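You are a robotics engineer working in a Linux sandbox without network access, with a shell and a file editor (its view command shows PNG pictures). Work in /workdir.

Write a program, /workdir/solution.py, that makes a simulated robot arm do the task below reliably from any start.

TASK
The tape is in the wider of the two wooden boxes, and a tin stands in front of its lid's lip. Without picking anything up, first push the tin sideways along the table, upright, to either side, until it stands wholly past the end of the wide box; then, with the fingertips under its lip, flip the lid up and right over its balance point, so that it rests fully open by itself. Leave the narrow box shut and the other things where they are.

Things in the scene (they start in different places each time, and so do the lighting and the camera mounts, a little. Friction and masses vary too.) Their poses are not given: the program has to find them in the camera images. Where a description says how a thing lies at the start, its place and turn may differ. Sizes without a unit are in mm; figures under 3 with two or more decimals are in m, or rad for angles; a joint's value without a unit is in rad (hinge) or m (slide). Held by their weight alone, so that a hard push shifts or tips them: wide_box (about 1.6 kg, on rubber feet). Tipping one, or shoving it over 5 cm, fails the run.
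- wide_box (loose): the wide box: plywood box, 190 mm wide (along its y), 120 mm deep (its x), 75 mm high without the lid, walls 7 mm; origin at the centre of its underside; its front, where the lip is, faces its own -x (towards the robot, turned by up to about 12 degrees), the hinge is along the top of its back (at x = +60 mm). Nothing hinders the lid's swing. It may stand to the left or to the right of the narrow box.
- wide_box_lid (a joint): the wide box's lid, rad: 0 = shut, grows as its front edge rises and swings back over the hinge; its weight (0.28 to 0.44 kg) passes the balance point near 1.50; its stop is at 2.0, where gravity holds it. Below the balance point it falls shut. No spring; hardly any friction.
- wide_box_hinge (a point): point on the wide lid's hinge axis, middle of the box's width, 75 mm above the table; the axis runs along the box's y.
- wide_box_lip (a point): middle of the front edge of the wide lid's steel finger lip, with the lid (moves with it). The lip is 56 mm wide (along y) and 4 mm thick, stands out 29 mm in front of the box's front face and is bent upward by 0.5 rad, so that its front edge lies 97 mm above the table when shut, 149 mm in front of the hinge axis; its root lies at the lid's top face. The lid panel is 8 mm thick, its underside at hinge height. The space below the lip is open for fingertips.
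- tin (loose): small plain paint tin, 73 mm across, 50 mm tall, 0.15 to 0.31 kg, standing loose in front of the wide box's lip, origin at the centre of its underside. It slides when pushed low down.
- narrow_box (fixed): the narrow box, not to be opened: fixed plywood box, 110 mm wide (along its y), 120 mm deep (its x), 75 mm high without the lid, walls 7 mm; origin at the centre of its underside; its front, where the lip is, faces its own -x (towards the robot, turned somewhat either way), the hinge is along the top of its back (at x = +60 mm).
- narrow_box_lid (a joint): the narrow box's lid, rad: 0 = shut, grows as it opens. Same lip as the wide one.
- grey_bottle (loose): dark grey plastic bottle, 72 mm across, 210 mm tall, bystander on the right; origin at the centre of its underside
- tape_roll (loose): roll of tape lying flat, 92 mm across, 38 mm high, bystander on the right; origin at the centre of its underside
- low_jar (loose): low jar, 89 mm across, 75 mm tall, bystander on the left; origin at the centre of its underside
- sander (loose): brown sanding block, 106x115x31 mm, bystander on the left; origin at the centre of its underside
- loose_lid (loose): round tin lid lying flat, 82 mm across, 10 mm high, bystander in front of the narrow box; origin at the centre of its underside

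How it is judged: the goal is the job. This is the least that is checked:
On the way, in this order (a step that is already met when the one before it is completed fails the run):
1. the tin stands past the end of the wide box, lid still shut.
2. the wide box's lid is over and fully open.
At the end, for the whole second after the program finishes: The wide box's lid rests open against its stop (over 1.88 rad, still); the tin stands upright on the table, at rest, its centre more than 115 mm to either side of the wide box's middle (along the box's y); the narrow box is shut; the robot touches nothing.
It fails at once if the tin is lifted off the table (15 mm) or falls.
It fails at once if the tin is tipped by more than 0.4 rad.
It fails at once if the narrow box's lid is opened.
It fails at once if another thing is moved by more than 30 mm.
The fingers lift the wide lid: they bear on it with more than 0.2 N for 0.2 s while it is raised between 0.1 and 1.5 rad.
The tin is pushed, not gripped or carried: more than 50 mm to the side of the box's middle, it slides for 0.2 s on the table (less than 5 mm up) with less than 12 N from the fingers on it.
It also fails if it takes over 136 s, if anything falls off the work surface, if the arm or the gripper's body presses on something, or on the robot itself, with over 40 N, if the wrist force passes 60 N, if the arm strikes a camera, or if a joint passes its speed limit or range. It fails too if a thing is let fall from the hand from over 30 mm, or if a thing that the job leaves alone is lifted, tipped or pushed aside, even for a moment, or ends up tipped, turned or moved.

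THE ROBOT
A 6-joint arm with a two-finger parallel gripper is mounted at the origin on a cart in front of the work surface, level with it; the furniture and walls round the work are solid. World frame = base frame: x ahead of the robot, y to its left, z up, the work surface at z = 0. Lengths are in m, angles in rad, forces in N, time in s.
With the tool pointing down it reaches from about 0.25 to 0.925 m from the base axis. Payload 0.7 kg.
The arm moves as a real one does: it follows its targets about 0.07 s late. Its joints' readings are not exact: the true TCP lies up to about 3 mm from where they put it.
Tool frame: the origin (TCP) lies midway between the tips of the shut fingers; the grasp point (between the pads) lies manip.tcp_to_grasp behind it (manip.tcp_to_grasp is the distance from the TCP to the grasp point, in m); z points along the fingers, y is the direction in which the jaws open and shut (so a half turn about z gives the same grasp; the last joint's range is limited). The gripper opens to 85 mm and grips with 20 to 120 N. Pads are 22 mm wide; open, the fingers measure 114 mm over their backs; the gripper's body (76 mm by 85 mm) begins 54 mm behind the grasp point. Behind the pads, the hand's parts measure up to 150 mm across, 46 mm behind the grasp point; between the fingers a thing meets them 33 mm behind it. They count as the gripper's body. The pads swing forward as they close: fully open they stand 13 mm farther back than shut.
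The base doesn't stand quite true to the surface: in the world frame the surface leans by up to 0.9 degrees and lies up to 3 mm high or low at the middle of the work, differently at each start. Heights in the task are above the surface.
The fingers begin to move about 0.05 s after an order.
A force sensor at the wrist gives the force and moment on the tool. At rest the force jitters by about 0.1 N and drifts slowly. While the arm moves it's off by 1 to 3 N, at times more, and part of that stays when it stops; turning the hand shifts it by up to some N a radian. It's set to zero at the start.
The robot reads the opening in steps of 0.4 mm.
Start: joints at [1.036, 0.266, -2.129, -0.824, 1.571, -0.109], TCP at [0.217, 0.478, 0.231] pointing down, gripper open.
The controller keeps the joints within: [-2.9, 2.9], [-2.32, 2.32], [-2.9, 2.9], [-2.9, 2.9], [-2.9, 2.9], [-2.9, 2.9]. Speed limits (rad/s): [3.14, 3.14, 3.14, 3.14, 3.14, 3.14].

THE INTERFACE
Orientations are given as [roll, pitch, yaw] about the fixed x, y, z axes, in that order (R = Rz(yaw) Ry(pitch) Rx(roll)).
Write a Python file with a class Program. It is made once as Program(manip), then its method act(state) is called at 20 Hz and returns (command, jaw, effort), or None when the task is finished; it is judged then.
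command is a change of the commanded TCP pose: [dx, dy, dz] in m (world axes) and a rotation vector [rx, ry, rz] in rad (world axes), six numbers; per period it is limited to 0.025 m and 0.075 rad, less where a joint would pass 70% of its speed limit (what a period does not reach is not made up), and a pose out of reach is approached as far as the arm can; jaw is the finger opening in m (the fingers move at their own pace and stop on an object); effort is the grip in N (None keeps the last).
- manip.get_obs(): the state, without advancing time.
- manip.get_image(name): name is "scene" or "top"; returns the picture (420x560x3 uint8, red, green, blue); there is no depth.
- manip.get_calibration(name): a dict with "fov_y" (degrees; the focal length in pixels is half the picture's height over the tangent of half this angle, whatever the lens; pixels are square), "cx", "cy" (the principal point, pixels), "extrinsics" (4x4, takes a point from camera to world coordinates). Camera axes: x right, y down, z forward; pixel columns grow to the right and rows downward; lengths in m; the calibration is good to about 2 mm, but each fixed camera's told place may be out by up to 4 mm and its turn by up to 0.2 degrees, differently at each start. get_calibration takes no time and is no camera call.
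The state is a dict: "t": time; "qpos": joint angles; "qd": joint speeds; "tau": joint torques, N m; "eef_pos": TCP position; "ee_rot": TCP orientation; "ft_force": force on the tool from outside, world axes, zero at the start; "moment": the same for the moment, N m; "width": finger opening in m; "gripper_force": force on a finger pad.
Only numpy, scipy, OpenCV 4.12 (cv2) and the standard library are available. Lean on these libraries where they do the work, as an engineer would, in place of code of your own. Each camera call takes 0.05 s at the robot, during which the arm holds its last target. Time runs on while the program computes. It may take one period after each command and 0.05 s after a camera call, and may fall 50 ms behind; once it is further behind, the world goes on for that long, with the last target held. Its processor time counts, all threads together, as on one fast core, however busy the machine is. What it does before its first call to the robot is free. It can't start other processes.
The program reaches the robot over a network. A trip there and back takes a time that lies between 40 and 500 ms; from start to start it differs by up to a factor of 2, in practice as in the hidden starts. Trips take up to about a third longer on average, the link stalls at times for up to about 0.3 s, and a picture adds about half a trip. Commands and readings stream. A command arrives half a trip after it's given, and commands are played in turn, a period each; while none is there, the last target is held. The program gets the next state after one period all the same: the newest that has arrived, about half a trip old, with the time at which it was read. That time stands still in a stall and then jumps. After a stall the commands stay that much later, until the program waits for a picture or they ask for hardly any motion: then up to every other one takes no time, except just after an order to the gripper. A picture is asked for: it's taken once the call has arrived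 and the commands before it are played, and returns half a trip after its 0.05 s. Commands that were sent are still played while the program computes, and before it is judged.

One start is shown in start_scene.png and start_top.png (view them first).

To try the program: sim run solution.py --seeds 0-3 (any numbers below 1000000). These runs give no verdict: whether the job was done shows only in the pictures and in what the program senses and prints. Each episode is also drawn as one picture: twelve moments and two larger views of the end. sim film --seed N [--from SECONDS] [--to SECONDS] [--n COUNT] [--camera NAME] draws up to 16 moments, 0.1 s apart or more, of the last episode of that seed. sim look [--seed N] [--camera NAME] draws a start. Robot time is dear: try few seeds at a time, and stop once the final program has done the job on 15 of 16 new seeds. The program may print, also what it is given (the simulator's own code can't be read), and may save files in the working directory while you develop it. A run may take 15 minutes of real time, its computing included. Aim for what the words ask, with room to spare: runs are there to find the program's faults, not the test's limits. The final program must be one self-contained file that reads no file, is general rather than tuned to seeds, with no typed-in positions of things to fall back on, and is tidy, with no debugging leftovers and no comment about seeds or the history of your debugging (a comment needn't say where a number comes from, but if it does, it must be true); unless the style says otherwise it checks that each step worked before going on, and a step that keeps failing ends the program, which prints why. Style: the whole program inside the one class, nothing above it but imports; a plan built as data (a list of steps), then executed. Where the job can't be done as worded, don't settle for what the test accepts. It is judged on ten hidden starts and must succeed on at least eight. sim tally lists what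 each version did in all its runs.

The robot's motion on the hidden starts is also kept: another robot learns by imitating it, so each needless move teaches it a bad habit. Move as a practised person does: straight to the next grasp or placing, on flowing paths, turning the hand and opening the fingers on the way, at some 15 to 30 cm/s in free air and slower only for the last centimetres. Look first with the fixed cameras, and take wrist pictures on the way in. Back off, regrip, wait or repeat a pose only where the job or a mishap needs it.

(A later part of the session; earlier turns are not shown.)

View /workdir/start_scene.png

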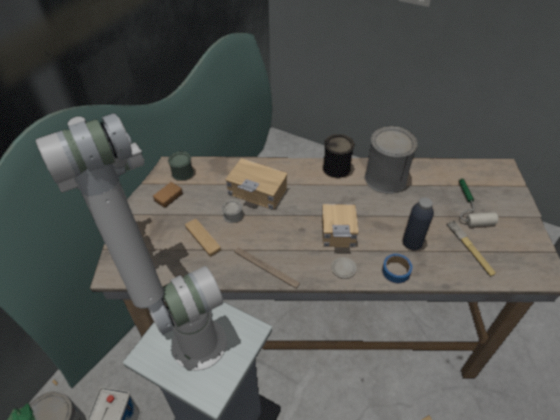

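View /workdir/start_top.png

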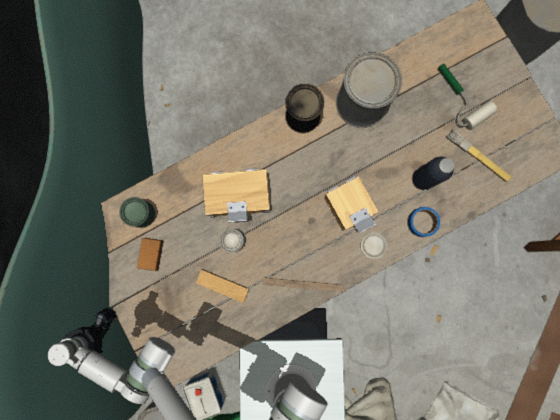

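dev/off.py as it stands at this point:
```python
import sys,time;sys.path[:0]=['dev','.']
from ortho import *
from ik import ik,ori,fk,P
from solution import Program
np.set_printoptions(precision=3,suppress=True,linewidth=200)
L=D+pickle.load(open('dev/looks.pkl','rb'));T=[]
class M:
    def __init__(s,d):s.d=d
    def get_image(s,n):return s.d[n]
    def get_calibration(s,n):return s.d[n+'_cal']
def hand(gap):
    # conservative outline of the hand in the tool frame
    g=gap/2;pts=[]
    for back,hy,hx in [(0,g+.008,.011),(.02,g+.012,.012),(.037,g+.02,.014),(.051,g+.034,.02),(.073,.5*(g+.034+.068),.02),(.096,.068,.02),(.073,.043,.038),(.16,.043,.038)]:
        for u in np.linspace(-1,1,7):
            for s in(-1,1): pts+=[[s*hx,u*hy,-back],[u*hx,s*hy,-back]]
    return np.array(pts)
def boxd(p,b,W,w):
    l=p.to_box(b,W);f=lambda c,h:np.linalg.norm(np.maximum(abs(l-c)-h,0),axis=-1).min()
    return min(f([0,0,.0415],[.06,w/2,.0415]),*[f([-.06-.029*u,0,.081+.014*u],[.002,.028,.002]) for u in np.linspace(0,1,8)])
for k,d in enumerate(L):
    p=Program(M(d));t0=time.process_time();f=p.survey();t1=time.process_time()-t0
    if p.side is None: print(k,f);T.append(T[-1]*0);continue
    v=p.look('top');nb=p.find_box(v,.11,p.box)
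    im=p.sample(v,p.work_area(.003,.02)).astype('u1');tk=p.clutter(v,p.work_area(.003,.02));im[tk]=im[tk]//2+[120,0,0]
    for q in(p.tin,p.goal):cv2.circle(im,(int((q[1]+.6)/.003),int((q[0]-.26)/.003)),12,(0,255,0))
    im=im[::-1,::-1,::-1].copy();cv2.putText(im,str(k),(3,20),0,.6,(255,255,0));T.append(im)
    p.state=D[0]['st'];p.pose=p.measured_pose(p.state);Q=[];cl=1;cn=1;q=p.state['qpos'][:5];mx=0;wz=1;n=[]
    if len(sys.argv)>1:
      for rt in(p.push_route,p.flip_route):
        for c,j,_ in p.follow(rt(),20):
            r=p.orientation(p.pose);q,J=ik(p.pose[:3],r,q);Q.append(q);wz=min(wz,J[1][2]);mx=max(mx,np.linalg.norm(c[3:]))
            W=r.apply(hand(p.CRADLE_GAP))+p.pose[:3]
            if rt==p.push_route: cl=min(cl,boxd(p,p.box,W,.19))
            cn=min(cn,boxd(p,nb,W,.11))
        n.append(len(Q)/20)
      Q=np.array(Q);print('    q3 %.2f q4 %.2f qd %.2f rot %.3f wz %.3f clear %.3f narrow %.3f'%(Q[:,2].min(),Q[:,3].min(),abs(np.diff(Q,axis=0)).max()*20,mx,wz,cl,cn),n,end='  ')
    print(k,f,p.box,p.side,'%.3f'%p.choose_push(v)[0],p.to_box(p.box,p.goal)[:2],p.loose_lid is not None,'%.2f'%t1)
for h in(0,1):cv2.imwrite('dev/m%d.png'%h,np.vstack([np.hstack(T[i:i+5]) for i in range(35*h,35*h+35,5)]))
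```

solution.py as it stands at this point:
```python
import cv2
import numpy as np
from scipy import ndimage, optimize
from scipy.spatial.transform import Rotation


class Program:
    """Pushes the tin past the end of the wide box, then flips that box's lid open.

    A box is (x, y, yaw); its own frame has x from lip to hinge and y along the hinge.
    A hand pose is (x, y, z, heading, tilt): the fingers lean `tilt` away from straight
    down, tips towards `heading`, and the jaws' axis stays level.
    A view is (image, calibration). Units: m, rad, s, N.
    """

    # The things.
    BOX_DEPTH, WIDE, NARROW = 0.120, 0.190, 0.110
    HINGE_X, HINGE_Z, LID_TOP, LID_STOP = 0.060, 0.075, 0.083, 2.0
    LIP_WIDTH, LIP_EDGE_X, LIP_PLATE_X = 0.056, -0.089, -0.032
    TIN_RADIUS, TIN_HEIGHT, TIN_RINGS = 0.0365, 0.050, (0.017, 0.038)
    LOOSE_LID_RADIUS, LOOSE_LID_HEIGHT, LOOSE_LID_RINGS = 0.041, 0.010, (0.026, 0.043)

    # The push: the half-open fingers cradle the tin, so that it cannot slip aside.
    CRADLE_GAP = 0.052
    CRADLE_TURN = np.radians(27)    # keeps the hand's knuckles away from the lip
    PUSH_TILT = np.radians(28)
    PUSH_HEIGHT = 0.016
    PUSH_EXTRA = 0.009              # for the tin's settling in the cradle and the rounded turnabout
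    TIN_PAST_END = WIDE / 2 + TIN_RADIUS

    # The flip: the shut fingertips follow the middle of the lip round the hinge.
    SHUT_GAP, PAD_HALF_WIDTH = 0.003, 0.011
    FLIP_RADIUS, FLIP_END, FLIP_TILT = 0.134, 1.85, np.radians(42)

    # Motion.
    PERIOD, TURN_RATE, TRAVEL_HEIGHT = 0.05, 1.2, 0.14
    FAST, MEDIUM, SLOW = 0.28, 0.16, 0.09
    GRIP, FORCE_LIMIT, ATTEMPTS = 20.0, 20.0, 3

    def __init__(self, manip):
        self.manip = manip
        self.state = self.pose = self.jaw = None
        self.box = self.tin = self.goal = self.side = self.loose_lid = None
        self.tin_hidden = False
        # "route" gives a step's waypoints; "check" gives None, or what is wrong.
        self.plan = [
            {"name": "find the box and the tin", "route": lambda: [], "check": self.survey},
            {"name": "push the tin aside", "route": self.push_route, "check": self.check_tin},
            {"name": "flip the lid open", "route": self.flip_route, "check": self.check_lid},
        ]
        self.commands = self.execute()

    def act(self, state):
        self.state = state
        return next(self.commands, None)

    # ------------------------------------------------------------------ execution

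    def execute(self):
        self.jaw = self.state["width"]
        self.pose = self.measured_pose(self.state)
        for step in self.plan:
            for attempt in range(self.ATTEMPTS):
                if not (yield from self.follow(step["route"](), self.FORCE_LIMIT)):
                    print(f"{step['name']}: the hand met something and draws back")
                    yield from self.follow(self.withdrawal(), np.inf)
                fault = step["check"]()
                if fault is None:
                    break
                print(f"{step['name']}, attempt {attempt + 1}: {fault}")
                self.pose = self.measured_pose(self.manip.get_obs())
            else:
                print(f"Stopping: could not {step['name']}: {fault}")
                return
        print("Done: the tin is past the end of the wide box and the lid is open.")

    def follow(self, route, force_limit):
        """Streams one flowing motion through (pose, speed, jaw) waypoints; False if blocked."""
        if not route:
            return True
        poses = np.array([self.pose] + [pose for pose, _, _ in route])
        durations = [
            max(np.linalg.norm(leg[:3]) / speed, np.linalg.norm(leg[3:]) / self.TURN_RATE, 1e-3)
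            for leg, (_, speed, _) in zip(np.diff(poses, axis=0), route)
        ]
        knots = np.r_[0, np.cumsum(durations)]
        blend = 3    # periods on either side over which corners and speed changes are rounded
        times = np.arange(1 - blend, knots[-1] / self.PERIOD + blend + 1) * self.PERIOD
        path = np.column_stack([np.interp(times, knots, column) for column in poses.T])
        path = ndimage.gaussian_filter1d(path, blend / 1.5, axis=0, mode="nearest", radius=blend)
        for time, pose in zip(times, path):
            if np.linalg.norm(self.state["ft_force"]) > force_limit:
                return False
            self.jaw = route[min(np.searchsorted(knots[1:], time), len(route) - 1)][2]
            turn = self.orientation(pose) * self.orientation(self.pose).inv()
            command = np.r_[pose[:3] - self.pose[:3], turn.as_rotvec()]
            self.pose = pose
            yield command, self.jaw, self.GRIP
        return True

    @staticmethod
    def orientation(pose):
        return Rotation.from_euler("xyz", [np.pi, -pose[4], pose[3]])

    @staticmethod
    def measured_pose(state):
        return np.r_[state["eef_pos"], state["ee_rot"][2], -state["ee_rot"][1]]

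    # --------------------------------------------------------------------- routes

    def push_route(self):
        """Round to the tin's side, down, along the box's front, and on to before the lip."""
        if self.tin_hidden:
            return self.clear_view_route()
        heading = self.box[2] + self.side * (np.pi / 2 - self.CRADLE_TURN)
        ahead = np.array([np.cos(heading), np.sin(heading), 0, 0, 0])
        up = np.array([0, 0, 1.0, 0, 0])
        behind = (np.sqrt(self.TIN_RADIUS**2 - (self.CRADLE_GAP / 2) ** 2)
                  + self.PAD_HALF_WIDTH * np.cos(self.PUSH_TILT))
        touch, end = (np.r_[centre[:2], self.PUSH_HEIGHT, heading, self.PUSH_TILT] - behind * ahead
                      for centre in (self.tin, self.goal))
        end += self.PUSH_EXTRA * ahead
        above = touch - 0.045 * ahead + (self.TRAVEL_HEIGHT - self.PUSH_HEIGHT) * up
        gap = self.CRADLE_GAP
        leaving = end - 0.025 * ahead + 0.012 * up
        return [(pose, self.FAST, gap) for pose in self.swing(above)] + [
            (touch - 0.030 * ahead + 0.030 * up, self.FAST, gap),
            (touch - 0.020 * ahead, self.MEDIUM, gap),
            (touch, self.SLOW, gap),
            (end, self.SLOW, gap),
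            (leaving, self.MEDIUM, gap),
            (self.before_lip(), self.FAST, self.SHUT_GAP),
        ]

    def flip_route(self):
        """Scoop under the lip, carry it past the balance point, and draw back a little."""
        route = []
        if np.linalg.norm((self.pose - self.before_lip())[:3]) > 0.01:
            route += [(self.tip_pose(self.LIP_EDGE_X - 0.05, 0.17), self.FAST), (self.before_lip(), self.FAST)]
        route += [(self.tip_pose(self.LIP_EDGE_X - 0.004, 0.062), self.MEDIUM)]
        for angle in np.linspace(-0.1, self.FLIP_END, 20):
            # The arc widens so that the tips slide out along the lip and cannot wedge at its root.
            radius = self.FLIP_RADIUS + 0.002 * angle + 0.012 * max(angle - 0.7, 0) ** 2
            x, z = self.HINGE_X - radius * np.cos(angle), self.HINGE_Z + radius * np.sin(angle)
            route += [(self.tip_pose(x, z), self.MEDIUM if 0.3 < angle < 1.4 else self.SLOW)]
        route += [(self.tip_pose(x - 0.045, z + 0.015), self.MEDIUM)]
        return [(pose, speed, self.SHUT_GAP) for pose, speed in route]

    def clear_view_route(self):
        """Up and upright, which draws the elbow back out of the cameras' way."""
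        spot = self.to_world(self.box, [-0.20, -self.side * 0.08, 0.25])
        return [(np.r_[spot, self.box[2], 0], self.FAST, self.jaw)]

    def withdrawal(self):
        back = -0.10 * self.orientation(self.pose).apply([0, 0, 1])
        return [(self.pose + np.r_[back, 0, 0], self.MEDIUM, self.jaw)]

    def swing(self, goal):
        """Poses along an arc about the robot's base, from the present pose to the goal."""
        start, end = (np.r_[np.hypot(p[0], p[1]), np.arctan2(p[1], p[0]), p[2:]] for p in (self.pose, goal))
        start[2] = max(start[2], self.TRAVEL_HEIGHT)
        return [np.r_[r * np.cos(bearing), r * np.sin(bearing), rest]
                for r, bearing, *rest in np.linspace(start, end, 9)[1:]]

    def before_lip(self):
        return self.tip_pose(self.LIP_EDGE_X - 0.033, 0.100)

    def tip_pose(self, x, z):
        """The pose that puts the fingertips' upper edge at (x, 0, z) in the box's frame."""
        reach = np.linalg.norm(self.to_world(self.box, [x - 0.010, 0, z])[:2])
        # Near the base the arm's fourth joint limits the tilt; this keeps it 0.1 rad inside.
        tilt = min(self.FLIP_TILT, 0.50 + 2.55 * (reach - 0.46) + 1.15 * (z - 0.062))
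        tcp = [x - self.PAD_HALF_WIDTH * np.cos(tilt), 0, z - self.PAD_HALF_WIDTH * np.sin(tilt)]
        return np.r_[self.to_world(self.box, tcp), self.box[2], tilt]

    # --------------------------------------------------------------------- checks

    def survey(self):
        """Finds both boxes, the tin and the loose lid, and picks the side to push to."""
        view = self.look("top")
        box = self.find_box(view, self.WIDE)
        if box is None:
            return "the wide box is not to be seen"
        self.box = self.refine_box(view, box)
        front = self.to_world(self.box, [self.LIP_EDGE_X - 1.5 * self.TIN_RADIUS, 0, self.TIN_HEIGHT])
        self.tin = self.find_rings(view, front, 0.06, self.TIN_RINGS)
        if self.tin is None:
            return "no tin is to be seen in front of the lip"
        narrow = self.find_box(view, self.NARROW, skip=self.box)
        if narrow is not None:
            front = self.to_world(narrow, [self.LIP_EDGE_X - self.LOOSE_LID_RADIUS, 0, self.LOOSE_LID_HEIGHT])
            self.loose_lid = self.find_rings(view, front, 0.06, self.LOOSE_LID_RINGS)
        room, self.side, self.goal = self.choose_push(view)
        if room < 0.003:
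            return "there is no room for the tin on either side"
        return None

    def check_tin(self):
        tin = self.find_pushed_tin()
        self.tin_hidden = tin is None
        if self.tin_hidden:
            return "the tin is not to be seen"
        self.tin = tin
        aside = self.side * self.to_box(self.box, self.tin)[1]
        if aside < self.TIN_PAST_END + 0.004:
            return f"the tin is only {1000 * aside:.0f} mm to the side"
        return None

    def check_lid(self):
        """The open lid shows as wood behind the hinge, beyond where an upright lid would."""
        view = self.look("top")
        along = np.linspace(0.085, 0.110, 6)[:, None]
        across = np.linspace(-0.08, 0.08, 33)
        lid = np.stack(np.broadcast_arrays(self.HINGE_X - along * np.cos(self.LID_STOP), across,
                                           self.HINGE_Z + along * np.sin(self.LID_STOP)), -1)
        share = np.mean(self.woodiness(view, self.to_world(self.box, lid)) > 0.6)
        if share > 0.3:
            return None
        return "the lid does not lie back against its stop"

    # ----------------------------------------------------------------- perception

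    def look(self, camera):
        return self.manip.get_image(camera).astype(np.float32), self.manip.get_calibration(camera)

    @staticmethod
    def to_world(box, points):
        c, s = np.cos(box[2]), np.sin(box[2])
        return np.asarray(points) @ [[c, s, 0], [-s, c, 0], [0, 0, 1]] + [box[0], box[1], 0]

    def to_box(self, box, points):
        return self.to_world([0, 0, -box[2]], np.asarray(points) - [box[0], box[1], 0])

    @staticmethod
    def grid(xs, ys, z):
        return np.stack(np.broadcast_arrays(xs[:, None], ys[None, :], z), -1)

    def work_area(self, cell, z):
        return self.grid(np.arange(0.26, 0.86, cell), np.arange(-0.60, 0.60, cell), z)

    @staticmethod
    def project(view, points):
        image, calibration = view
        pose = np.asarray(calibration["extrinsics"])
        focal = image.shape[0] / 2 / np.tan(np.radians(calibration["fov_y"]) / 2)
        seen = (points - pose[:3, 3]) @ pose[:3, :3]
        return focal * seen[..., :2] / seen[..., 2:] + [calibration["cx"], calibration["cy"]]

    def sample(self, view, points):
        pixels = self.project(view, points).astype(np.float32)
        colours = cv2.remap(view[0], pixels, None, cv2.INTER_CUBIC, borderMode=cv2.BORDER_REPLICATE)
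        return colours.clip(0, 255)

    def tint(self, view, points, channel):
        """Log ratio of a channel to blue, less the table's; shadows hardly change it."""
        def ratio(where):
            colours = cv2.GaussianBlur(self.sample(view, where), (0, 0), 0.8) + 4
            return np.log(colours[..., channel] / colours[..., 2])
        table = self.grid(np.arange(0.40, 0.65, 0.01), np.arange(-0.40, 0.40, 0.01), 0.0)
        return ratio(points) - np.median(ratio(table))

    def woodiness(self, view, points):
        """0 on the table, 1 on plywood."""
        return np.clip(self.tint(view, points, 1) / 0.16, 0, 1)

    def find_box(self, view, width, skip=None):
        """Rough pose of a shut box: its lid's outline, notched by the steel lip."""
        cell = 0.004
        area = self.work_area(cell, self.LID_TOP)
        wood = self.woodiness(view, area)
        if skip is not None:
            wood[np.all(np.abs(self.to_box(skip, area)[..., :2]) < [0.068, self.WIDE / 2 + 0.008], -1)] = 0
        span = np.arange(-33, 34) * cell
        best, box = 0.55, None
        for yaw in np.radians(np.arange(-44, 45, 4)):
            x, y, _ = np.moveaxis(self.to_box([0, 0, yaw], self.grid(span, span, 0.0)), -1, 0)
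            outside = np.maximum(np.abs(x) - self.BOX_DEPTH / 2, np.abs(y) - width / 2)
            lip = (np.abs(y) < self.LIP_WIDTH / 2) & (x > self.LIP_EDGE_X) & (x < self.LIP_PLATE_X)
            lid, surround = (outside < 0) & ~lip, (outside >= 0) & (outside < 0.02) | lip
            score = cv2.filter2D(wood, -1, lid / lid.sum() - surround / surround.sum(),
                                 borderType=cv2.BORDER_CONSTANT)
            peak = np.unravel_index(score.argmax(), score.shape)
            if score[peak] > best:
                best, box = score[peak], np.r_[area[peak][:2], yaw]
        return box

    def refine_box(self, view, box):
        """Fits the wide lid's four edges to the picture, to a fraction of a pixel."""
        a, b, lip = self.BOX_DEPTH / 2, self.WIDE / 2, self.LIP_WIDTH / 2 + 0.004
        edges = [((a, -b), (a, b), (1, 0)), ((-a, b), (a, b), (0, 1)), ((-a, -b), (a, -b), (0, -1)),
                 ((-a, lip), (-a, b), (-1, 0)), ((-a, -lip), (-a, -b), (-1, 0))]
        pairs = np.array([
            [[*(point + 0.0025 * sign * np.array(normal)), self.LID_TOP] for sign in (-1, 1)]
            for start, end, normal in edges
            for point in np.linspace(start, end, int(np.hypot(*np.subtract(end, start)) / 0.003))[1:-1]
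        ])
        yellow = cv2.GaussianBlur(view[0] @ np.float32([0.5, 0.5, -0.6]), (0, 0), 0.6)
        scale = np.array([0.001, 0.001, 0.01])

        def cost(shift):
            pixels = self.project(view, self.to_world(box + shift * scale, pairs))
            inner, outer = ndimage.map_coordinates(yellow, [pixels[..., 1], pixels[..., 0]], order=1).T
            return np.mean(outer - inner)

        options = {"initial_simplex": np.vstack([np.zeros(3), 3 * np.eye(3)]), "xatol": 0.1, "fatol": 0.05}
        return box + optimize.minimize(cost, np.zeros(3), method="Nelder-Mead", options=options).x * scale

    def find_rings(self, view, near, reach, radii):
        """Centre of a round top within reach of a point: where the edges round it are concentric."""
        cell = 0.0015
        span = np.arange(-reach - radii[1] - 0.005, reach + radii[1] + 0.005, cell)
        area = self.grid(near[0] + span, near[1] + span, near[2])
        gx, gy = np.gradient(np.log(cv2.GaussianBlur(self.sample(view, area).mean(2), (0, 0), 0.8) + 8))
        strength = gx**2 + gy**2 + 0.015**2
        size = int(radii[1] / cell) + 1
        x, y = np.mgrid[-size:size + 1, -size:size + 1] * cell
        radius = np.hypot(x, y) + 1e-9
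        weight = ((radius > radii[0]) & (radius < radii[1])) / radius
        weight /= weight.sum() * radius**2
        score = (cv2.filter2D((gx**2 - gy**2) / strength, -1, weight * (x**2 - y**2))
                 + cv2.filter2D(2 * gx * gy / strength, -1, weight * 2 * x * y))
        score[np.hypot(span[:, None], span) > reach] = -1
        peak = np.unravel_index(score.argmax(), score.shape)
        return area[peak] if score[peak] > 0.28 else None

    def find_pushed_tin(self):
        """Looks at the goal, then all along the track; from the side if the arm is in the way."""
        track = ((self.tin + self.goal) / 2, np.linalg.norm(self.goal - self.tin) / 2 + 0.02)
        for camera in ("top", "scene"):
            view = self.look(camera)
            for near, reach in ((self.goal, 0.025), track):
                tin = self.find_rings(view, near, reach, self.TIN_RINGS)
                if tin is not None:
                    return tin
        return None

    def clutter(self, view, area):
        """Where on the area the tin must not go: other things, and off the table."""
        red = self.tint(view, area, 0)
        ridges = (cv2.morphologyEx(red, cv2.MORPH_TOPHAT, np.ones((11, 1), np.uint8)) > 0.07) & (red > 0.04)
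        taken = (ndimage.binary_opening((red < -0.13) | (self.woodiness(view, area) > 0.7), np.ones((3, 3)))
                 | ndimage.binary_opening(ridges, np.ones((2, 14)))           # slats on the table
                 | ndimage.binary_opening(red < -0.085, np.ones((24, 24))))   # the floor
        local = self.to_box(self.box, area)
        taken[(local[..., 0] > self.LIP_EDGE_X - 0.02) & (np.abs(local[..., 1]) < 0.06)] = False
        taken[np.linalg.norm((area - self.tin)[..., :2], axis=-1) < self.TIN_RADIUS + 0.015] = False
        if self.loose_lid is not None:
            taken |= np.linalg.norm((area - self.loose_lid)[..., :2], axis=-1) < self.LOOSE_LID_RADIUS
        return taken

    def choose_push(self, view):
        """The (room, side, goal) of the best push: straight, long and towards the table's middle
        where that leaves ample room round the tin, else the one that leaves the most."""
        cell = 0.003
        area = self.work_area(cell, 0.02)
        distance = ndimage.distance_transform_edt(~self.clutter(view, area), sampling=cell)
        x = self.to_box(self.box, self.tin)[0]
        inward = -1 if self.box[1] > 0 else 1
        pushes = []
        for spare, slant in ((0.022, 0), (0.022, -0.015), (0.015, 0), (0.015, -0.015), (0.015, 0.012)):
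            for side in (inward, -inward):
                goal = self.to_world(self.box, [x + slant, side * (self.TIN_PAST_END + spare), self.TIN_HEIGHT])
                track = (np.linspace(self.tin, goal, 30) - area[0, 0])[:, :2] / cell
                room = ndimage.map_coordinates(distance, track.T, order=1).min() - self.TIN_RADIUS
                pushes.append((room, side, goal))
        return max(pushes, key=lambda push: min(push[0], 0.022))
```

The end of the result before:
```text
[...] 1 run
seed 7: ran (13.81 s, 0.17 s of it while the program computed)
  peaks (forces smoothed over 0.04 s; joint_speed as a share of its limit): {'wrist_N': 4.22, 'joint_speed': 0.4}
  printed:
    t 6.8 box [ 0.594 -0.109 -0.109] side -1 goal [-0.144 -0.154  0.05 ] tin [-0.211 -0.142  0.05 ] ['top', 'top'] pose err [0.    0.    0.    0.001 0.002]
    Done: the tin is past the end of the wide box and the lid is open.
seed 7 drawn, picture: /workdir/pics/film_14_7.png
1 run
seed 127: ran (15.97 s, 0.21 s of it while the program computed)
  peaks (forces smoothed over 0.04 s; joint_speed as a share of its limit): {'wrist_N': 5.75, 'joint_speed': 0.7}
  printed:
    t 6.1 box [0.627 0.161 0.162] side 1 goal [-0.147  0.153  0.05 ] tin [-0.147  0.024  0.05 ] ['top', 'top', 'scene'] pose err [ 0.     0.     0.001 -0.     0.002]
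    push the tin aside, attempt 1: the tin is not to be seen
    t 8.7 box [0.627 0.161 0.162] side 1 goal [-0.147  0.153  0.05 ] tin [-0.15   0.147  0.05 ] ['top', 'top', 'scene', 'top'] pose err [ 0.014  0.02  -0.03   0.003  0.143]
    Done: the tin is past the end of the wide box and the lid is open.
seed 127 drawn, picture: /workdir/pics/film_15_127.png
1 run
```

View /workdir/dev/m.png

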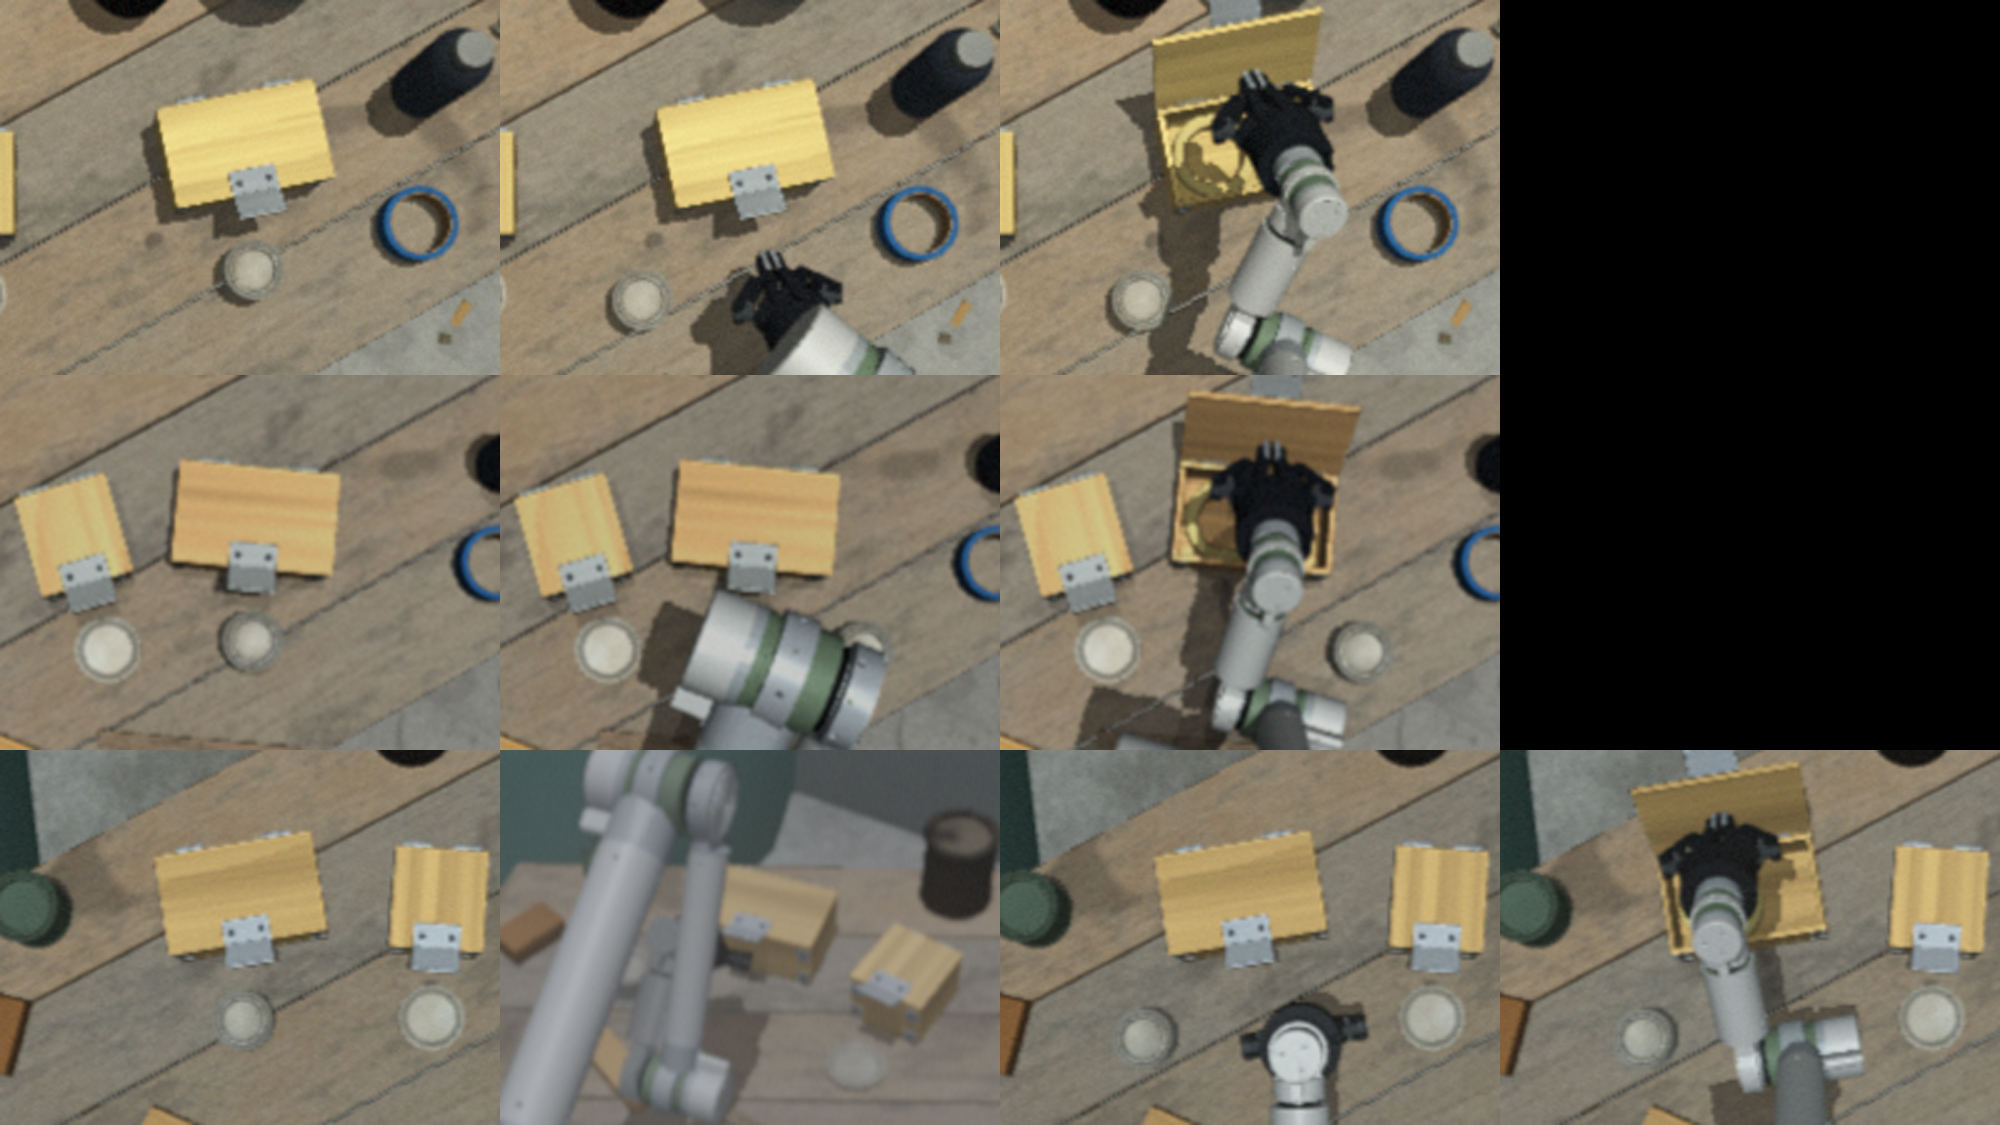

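```bash
cd /workdir; cat > dev/gf.py <<'E'
import sys,pickle,glob,os,cv2,numpy as np
sys.path.insert(0,'.')
from solution import Program
p=Program(None)
for f in sorted(glob.glob('runs/*'),key=os.path.getmtime)[-int(sys.argv[1]):]:
    log,views,box,goal=pickle.load(open(f,'rb'));print(f)
    A=[(p.to_box(box,st['eef_pos'])*1000,st) for st,_ in log]
    print(' push',' '.join('%d:%.2f'%(q[1],st['gripper_force']) for q,st in A if q[2]<22))
    print(' flip',' '.join('%d,%d:%.1f'%(q[0],q[2],st['gripper_force']) for q,st in A if q[0]>-88 and abs(q[1])<9))
E
python3 dev/gf.py 4
```

```text
runs/+0.643_+0.146.pkl
 push 64:0.00 61:0.00 57:0.00 53:0.00 46:0.00 41:0.00 39:0.00 38:0.62 33:0.56 28:0.58 18:0.69 14:0.73 14:0.73 9:0.77 5:0.80 -1:0.80 -6:0.81 -12:0.81 -16:0.80 -21:0.79 -25:0.77 -29:0.75 -34:0.73 -35:0.72 -37:0.72 -41:0.69 -46:0.66 -58:0.58 -60:0.56 -61:0.55 -66:0.51 -70:0.48 -79:0.37 -84:0.32 -85:0.31 -85:0.31 -90:0.28 -94:0.26 -106:0.23 -112:0.17 -114:0.17 -115:0.29 -115:0.29 -115:0.01 -113:0.00
 flip -86,53:0.0 -84,56:0.0 -83,59:0.0 -83,60:0.0 -82,62:0.0 -81,67:0.0 -81,73:0.0 -81,82:0.6 -80,88:0.6 -79,93:0.6 -78,99:0.6 -77,104:0.6 -74,111:0.6 -72,118:0.6 -70,125:0.7 -67,132:0.8 -64,136:0.9 -57,148:1.4 -52,154:1.6 -48,159:1.5 -42,165:1.4 -36,170:1.4 -32,174:1.3 -32,174:1.3 -26,178:1.2 -20,182:1.2 -5,190:1.0 1,193:1.0 10,197:0.9 16,198:0.7 21,200:0.5 26,201:0.2 31,203:0.2 34,205:0.2 39,206:0.2 44,206:0.3 47,206:0.3 52,205:1.7 57,206:2.2 62,206:2.7 66,206:2.7 71,205:1.5 72,204:0.1 73,203:0.0
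runs/+0.624_-0.172.pkl
 push -31:0.00 -29:0.00 -29:0.00 -25:0.00 -20:0.00 -16:0.05 -13:0.38 -10:0.22 -5:0.41 0:0.47 15:0.44 20:0.45 24:0.45 29:0.44 34:0.44 39:0.45 43:0.45 48:0.57 50:0.53 54:0.54 59:0.54 66:0.54 70:0.54 75:0.53 79:0.53 84:0.53 88:0.53 93:0.52 97:0.52 102:0.52 106:0.52 111:0.51 115:0.50 119:0.45 121:0.36 124:0.27 124:0.12 122:0.00
 flip -87,53:0.0 -84,55:0.0 -82,58:0.0 -81,63:0.0 -80,68:0.0 -80,73:0.0 -80,80:0.6 -80,84:0.6 -79,89:0.6 -79,92:0.6 -78,98:0.6 -76,104:0.6 -74,111:0.6 -71,123:0.7 -68,130:0.7 -65,135:0.7 -62,140:0.7 -57,147:0.8 -53,153:0.8 -45,162:0.8 -39,168:0.8 -33,173:0.7 -28,178:0.6 -22,182:0.5 -15,187:0.5 -10,190:0.4 -5,193:0.4 1,197:0.4 7,200:0.3 16,204:0.3 22,206:0.3 27,208:0.2 29,209:0.2 31,210:0.2 36,212:0.2 40,214:0.2 49,217:0.2 54,217:0.1 58,218:0.2 63,217:0.2 67,217:0.2 72,217:0.1 75,217:0.0 80,216:0.0
runs/+0.594_-0.109.pkl
 push 37:0.00 34:0.00 27:0.00 23:0.00 19:0.00 15:0.00 15:0.00 11:0.49 6:0.18 2:0.16 -2:0.17 -7:0.20 -11:0.21 -16:0.21 -23:0.21 -27:0.21 -32:0.21 -38:0.21 -42:0.21 -47:0.21 -51:0.20 -56:0.20 -61:0.20 -65:0.20 -68:0.20 -73:0.20 -77:0.20 -82:0.19 -85:0.19 -89:0.19 -94:0.19 -98:0.19 -106:0.19 -110:0.19 -115:0.18 -118:0.15 -121:0.12 -123:0.10 -122:0.05 -121:0.00
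 flip -87,57:0.0 -85,57:0.0 -84,58:0.0 -83,61:0.0 -82,66:0.0 -81,71:1.1 -80,79:0.7 -80,84:0.7 -79,90:0.7 -78,96:0.7 -77,102:0.7 -75,109:0.7 -73,114:0.7 -71,120:0.7 -69,127:0.7 -66,134:0.8 -62,141:0.7 -59,147:0.7 -56,152:0.6 -53,154:1.5 -47,160:1.5 -42,167:0.9 -36,172:0.6 -30,178:0.6 -23,183:0.5 -17,187:0.5 -10,192:0.5 -3,196:0.4 -3,196:0.4 2,199:0.4 8,202:0.3 14,205:0.3 25,208:0.2 29,210:0.2 34,211:0.2 37,211:0.2 39,212:0.2 43,213:0.2 48,214:0.1 53,215:0.1 64,219:0.1 69,219:0.0 72,219:0.0
runs/+0.627_+0.161.pkl
 push -23:0.00 -16:0.00 -12:0.00 -7:0.00 -3:0.00 1:0.08 6:0.46 10:0.22 15:0.19 20:0.27 24:0.29 29:0.31 33:0.31 35:0.31 38:0.32 42:0.32 47:0.32 56:0.32 60:0.32 62:0.32 62:0.32 65:0.32 69:0.32 74:0.32 84:0.32 89:0.32 96:0.32 101:0.32 107:0.32 111:0.32 116:0.31 118:0.27 121:0.20 123:0.12 123:0.13 121:0.00
 flip -86,43:0.0 -82,42:0.0 -78,41:0.0 -77,44:0.0 -75,48:0.0 -74,51:0.0 -73,56:0.0 -73,61:0.5 -73,69:0.7 -73,74:0.7 -72,79:0.7 -72,82:0.7 -70,87:0.7 -68,94:0.7 -66,103:0.7 -64,110:0.7 -64,110:0.7 -58,123:1.0 -54,130:2.0 -50,137:2.1 -43,145:1.9 -38,151:1.9 -32,157:1.1 -28,160:1.6 -23,165:1.7 -16,170:1.3 -8,176:1.7 -1,180:1.3 5,184:0.9 8,185:0.7 8,185:0.7 13,187:0.4 19,190:0.3 25,192:0.3 39,197:0.2 44,198:0.1 48,200:0.1 53,203:0.1 55,203:0.1 58,204:0.1 63,205:0.0 67,205:0.0 70,205:0.0 73,205:0.0 78,205:0.0 82,204:0.0 91,203:0.0
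```

```bash
cd /workdir; python3 - <<'E'
s=open('solution.py').read()
def rep(a,b):
    global s
    assert a in s,a
    s=s.replace(a,b)
def between(a,b,new):
    global s
    i=s.index(a);j=s.index(b,i);s=s[:i]+new+s[j:]
between("    def __init__","    def follow",'''    def __init__(self, manip):
        self.manip = manip
        self.state = self.pose = self.jaw = self.last_touch = None
        self.box = self.tin = self.goal = self.side = self.loose_lid = None
        self.in_sight = True
        # "route" gives a step's waypoints and "check" what is wrong after it, or None.
        # After a failed check the arm gets out of the way and "review" looks afresh.
        self.plan = [
            {"name": "find the box and the tin", "route": None, "check": self.survey, "review": None},
            {"name": "push the tin aside", "route": self.push_route,
             "check": self.check_push, "review": self.review_tin},
            {"name": "flip the lid open", "route": self.flip_route,
             "check": self.check_lid, "review": self.review_lid},
        ]
        self.commands = self.execute()

    def act(self, state):
        self.state = state
        if state["gripper_force"] > self.TOUCH_FORCE:
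            self.last_touch = np.array(state["eef_pos"])
        return next(self.commands, None)

    # ------------------------------------------------------------------ execution

    def execute(self):
        self.jaw = self.state["width"]
        self.pose = self.measured_pose(self.state)
        for step in self.plan:
            for attempt in range(1, self.ATTEMPTS + 1):
                fault = yield from self.attempt(step)
                if fault is None:
                    break
                print(f"Attempt {attempt} to {step['name']}: {fault}.")
            else:
                print(f"Stopping: could not {step['name']}: {fault}.")
                return
        print("Done: the tin is past the end of the wide box and the lid is open.")

    def attempt(self, step):
        """Tries a step once; returns what is wrong, or None."""
        self.last_touch = None
        if step["route"] and self.in_sight and not (yield from self.follow(step["route"](), self.FORCE_LIMIT)):
            fault = "the hand ran into something"
            yield from self.follow(self.withdrawal())
        else:
            fault = step["check"]()
            if fault:    # readings may be late, or things still settling
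                yield from [(np.zeros(6), self.jaw, self.GRIP)] * 12
                fault = step["check"]()
        if fault and step["review"]:
            print(f"Looking again, as {fault}.")
            yield from self.follow(self.clear_view_route())
            fault = step["review"]()
        return fault

''')
rep("def follow(self, route, force_limit):","def follow(self, route, force_limit=np.inf):")
rep("        if not route:\n            return True\n","")
rep("    GRIP, FORCE_LIMIT, ATTEMPTS = 20.0, 20.0, 3","    GRIP, TOUCH_FORCE, FORCE_LIMIT, ATTEMPTS = 20.0, 0.04, 20.0, 3")
between("    def push_route","        gap = self",'''    def cradle_pose(self, centre):
        """The pose in which both fingertips touch a tin standing at `centre`."""
        heading = self.box[2] + self.side * (np.pi / 2 - self.CRADLE_TURN)
        behind = (np.sqrt(self.TIN_RADIUS**2 - (self.CRADLE_GAP / 2) ** 2)
                  + self.PAD_HALF_WIDTH * np.cos(self.PUSH_TILT))
        x, y = centre[:2] - behind * np.array([np.cos(heading), np.sin(heading)])
        return np.array([x, y, self.PUSH_HEIGHT, heading, self.PUSH_TILT])

    def push_route(self):
        """Round to the tin's side, down, along the box's front, and on to before the lip."""
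        touch = self.cradle_pose(self.tin)
        ahead = np.array([np.cos(touch[3]), np.sin(touch[3]), 0, 0, 0])
        up = np.array([0, 0, 1.0, 0, 0])
        end = self.cradle_pose(self.goal) + self.PUSH_EXTRA * ahead
        above = touch - 0.045 * ahead + (self.TRAVEL_HEIGHT - self.PUSH_HEIGHT) * up
''')
rep("        leaving = end - 0.025 * ahead + 0.012 * up\n","")
rep("(leaving, self.MEDIUM, gap)","(end - 0.025 * ahead + 0.008 * up, self.MEDIUM, gap)")
between("        route = []\n","        for angle",'''        route = []
        if np.linalg.norm((self.pose - self.before_lip())[:3]) > 0.01:
            route += [(self.before_lip(), self.SLOW)]
''')
rep("self.tip_pose(self.LIP_EDGE_X - 0.033, 0.100)","self.tip_pose(self.LIP_EDGE_X - 0.022, 0.058)")
between("    def clear_view_route","    def withdrawal",'''    def clear_view_route(self):
        """Up and nearly upright, which draws the elbow back out of the cameras' way."""
        spot = self.to_world(self.box, [-0.17, -self.side * 0.04, 0.24])
        return [(np.r_[spot, self.box[2], 0.15], self.SLOW, self.jaw)]

''')
between("    def check_tin","    def check_lid",'''    def check_push(self):
        """The tin is past the box's end if the pads still felt it that far out."""
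        if self.last_touch is not None:
            ahead = self.goal - self.cradle_pose(self.goal)[:3]
            if self.tin_fault(self.last_touch + ahead - self.to_world([0, 0, self.box[2]], [0, 0, 0])) is None:
                return None
        return "the fingers did not feel the tin to the end of the push"

    def review_tin(self):
        tin = self.find_pushed_tin()
        self.in_sight = tin is not None
        if tin is None:
            return "the tin is not to be seen"
        self.tin = tin
        self.goal = self.to_world(self.box, [self.to_box(self.box, tin)[0], *self.to_box(self.box, self.goal)[1:]])
        return self.tin_fault(tin)

    def tin_fault(self, centre):
        aside = self.side * self.to_box(self.box, centre)[1]
        if aside < self.TIN_PAST_END + 0.008:
            return f"the tin is only {1000 * aside:.0f} mm to the side"
        return None

'''.replace(" - self.to_world([0, 0, self.box[2]], [0, 0, 0])",""))
rep('''        return "the lid does not lie back against its stop"
''','''        return "the lid does not lie back against its stop"

    def review_lid(self):
        """A lid that is not open has fallen shut; the box is found again in case it shifted."""
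        fault = self.check_lid()
        if fault:
            view = self.look("top")
            box = self.find_box(view, self.WIDE)
            self.in_sight = box is not None and np.linalg.norm((box - self.box)[:2]) < 0.05
            if not self.in_sight:
                return "the lid is to be seen neither open nor shut"
            self.box = self.refine_box(view, box)
        return fault
''')
rep('''        return self.manip.get_image(camera).astype(np.float32), self.manip.get_calibration(camera)
''','''        image = self.manip.get_image(camera).astype(np.float32)
        # All commands have been played by now, so any shortfall is motion that the arm left out.
        measured = self.measured_pose(self.manip.get_obs())
        if np.linalg.norm((measured - self.pose)[:3]) > 0.005:
            self.pose = measured
        return image, self.manip.get_calibration(camera)
''')
open('solution.py','w').write(s)
s=open('dev/off.py').read()
rep("    def get_cal","    def get_obs(s):return D[0]['st']\n    def get_cal")
rep("p=Program(M(d));","p=Program(M(d));p.pose=p.measured_pose(D[0]['st']);p.jaw=.003;")
rep("p.follow(rt(),20)","p.follow(rt(),20)")
rep("for rt in(p.push_route,p.flip_route):","for rt in((p.push_route,p.flip_route) if sys.argv[1]=='1' else (p.push_route,p.clear_view_route,p.push_route,p.clear_view_route,p.flip_route,p.clear_view_route,p.flip_route)):")
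rep("hand(p.CRADLE_GAP)","hand(p.CRADLE_GAP if abs(p.pose[3]-p.box[2])>.3 else .003)")
open('dev/off.py','w').write(s)
E
cat > dev/sum.py <<'E'
import sys,numpy as np
A=[l.split() for l in sys.stdin];print(len(A),[a for a in A if 'None' not in a])
B=np.array([[float(x) for x in a[1:14:2]] for a in A]);print(A[0][0:14:2]);print(B.min(0));print(B.max(0))
E
python3 dev/off.py 1 | python3 dev/sum.py &
python3 dev/off.py 2 > dev/o2.txt; wait; python3 dev/sum.py < dev/o2.txt
```

```text
70 []
['q3', 'q4', 'qd', 'rot', 'wz', 'clear', 'narrow']
[-2.75  -2.84   0.93   0.06   0.099  0.01   0.034]
[-2.38  -2.43   1.4    0.06   0.159  0.027  0.315]
70 []
['q3', 'q4', 'qd', 'rot', 'wz', 'clear', 'narrow']
[-2.75  -2.84   0.93   0.06   0.099  0.01   0.034]
[-2.38  -2.43   1.41   0.06   0.159  0.027  0.315]
```

```bash
cd /workdir; python3 - <<'E'
s=open('solution.py').read()
a=s.index("        return [np.r_[r * np.cos");b=s.index("    def before_lip")
s=s[:a]+'''        shares = np.linspace(0, 1, 9)[1:, None] ** [1, 1, 1, 1, 2]    # the tilt comes late
        return [np.r_[r * np.cos(bearing), r * np.sin(bearing), rest]
                for r, bearing, *rest in start + shares * (end - start)]

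'''+s[b:]
open('solution.py','w').write(s)
s=open('dev/off.py').read()
s=s.replace("if rt==p.push_route: cl=min(cl,boxd(p,p.box,W,.19))","if rt==p.push_route and boxd(p,p.box,W,.19)<cl: cl=boxd(p,p.box,W,.19);at=p.to_box(p.box,p.pose[:3])")
s=s.replace(",n,end",",at,end")
open('dev/off.py','w').write(s)
E
python3 dev/off.py 1 > dev/o1.txt;  python3 dev/sum.py < dev/o1.txt; sort -k12 -n dev/o1.txt | head -8 | cut -c1-150;  sort -k4 -n dev/o1.txt | head -4 | cut -c1-150
```

```text
70 []
['q3', 'q4', 'qd', 'rot', 'wz', 'clear', 'narrow']
[-2.75  -2.84   0.92   0.06   0.099  0.01   0.035]
[-2.38  -2.43   1.42   0.06   0.159  0.027  0.315]
    q3 -2.54 q4 -2.70 qd 1.02 rot 0.060 wz 0.113 clear 0.010 narrow 0.111 [-0.15   0.071  0.016]  5 None [ 0.613 -0.181 -0.09 ] 1 0.043 [-0.137  0.153
    q3 -2.43 q4 -2.61 qd 1.06 rot 0.060 wz 0.110 clear 0.012 narrow 0.157 [-0.152 -0.069  0.016]  0 None [ 0.643  0.146 -0.197] -1 0.046 [-0.139 -0.15
    q3 -2.44 q4 -2.69 qd 1.00 rot 0.060 wz 0.106 clear 0.012 narrow 0.179 [-0.152 -0.072  0.016]  29 None [ 0.654  0.106 -0.147] -1 0.043 [-0.138 -0.1
    q3 -2.61 q4 -2.75 qd 1.16 rot 0.060 wz 0.124 clear 0.012 narrow 0.112 [-0.152  0.072  0.016]  28 None [ 0.603 -0.115 -0.115] 1 0.042 [-0.139  0.15
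    q3 -2.53 q4 -2.65 qd 1.06 rot 0.060 wz 0.117 clear 0.013 narrow 0.086 [-0.153  0.072  0.016]  19 None [ 0.606 -0.217 -0.07 ] 1 0.043 [-0.139  0.15
    q3 -2.56 q4 -2.55 qd 0.92 rot 0.060 wz 0.131 clear 0.013 narrow 0.295 [-0.153 -0.072  0.016]  49 None [ 0.571  0.206 -0.17 ] -1 0.028 [-0.139 -0.1
    q3 -2.62 q4 -2.67 qd 1.13 rot 0.060 wz 0.108 clear 0.013 narrow 0.086 [-0.154  0.073  0.016]  55 None [ 0.641  0.147 -0.12 ] 1 0.044 [-0.14   0.15
    q3 -2.62 q4 -2.78 qd 1.22 rot 0.060 wz 0.129 clear 0.013 narrow 0.085 [-0.154 -0.07   0.016]  68 None [ 0.606 -0.017  0.038] -1 0.043 [-0.14  -0.1
    q3 -2.69 q4 -2.84 qd 1.42 rot 0.060 wz 0.149 clear 0.017 narrow 0.205 [-0.157 -0.07   0.016]  17 None [0.57  0.078 0.092] -1 0.045 [-0.143 -0.153]
    q3 -2.62 q4 -2.78 qd 1.22 rot 0.060 wz 0.129 clear 0.013 narrow 0.085 [-0.154 -0.07   0.016]  68 None [ 0.606 -0.017  0.038] -1 0.043 [-0.14  -0.1
    q3 -2.66 q4 -2.78 qd 1.25 rot 0.060 wz 0.131 clear 0.017 narrow 0.035 [-0.157 -0.073  0.016]  7 None [ 0.594 -0.109 -0.109] -1 0.043 [-0.144 -0.15
    q3 -2.46 q4 -2.76 qd 0.99 rot 0.060 wz 0.105 clear 0.020 narrow 0.117 [-0.16  -0.073  0.016]  26 None [0.643 0.149 0.176] -1 0.052 [-0.146 -0.153]
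```

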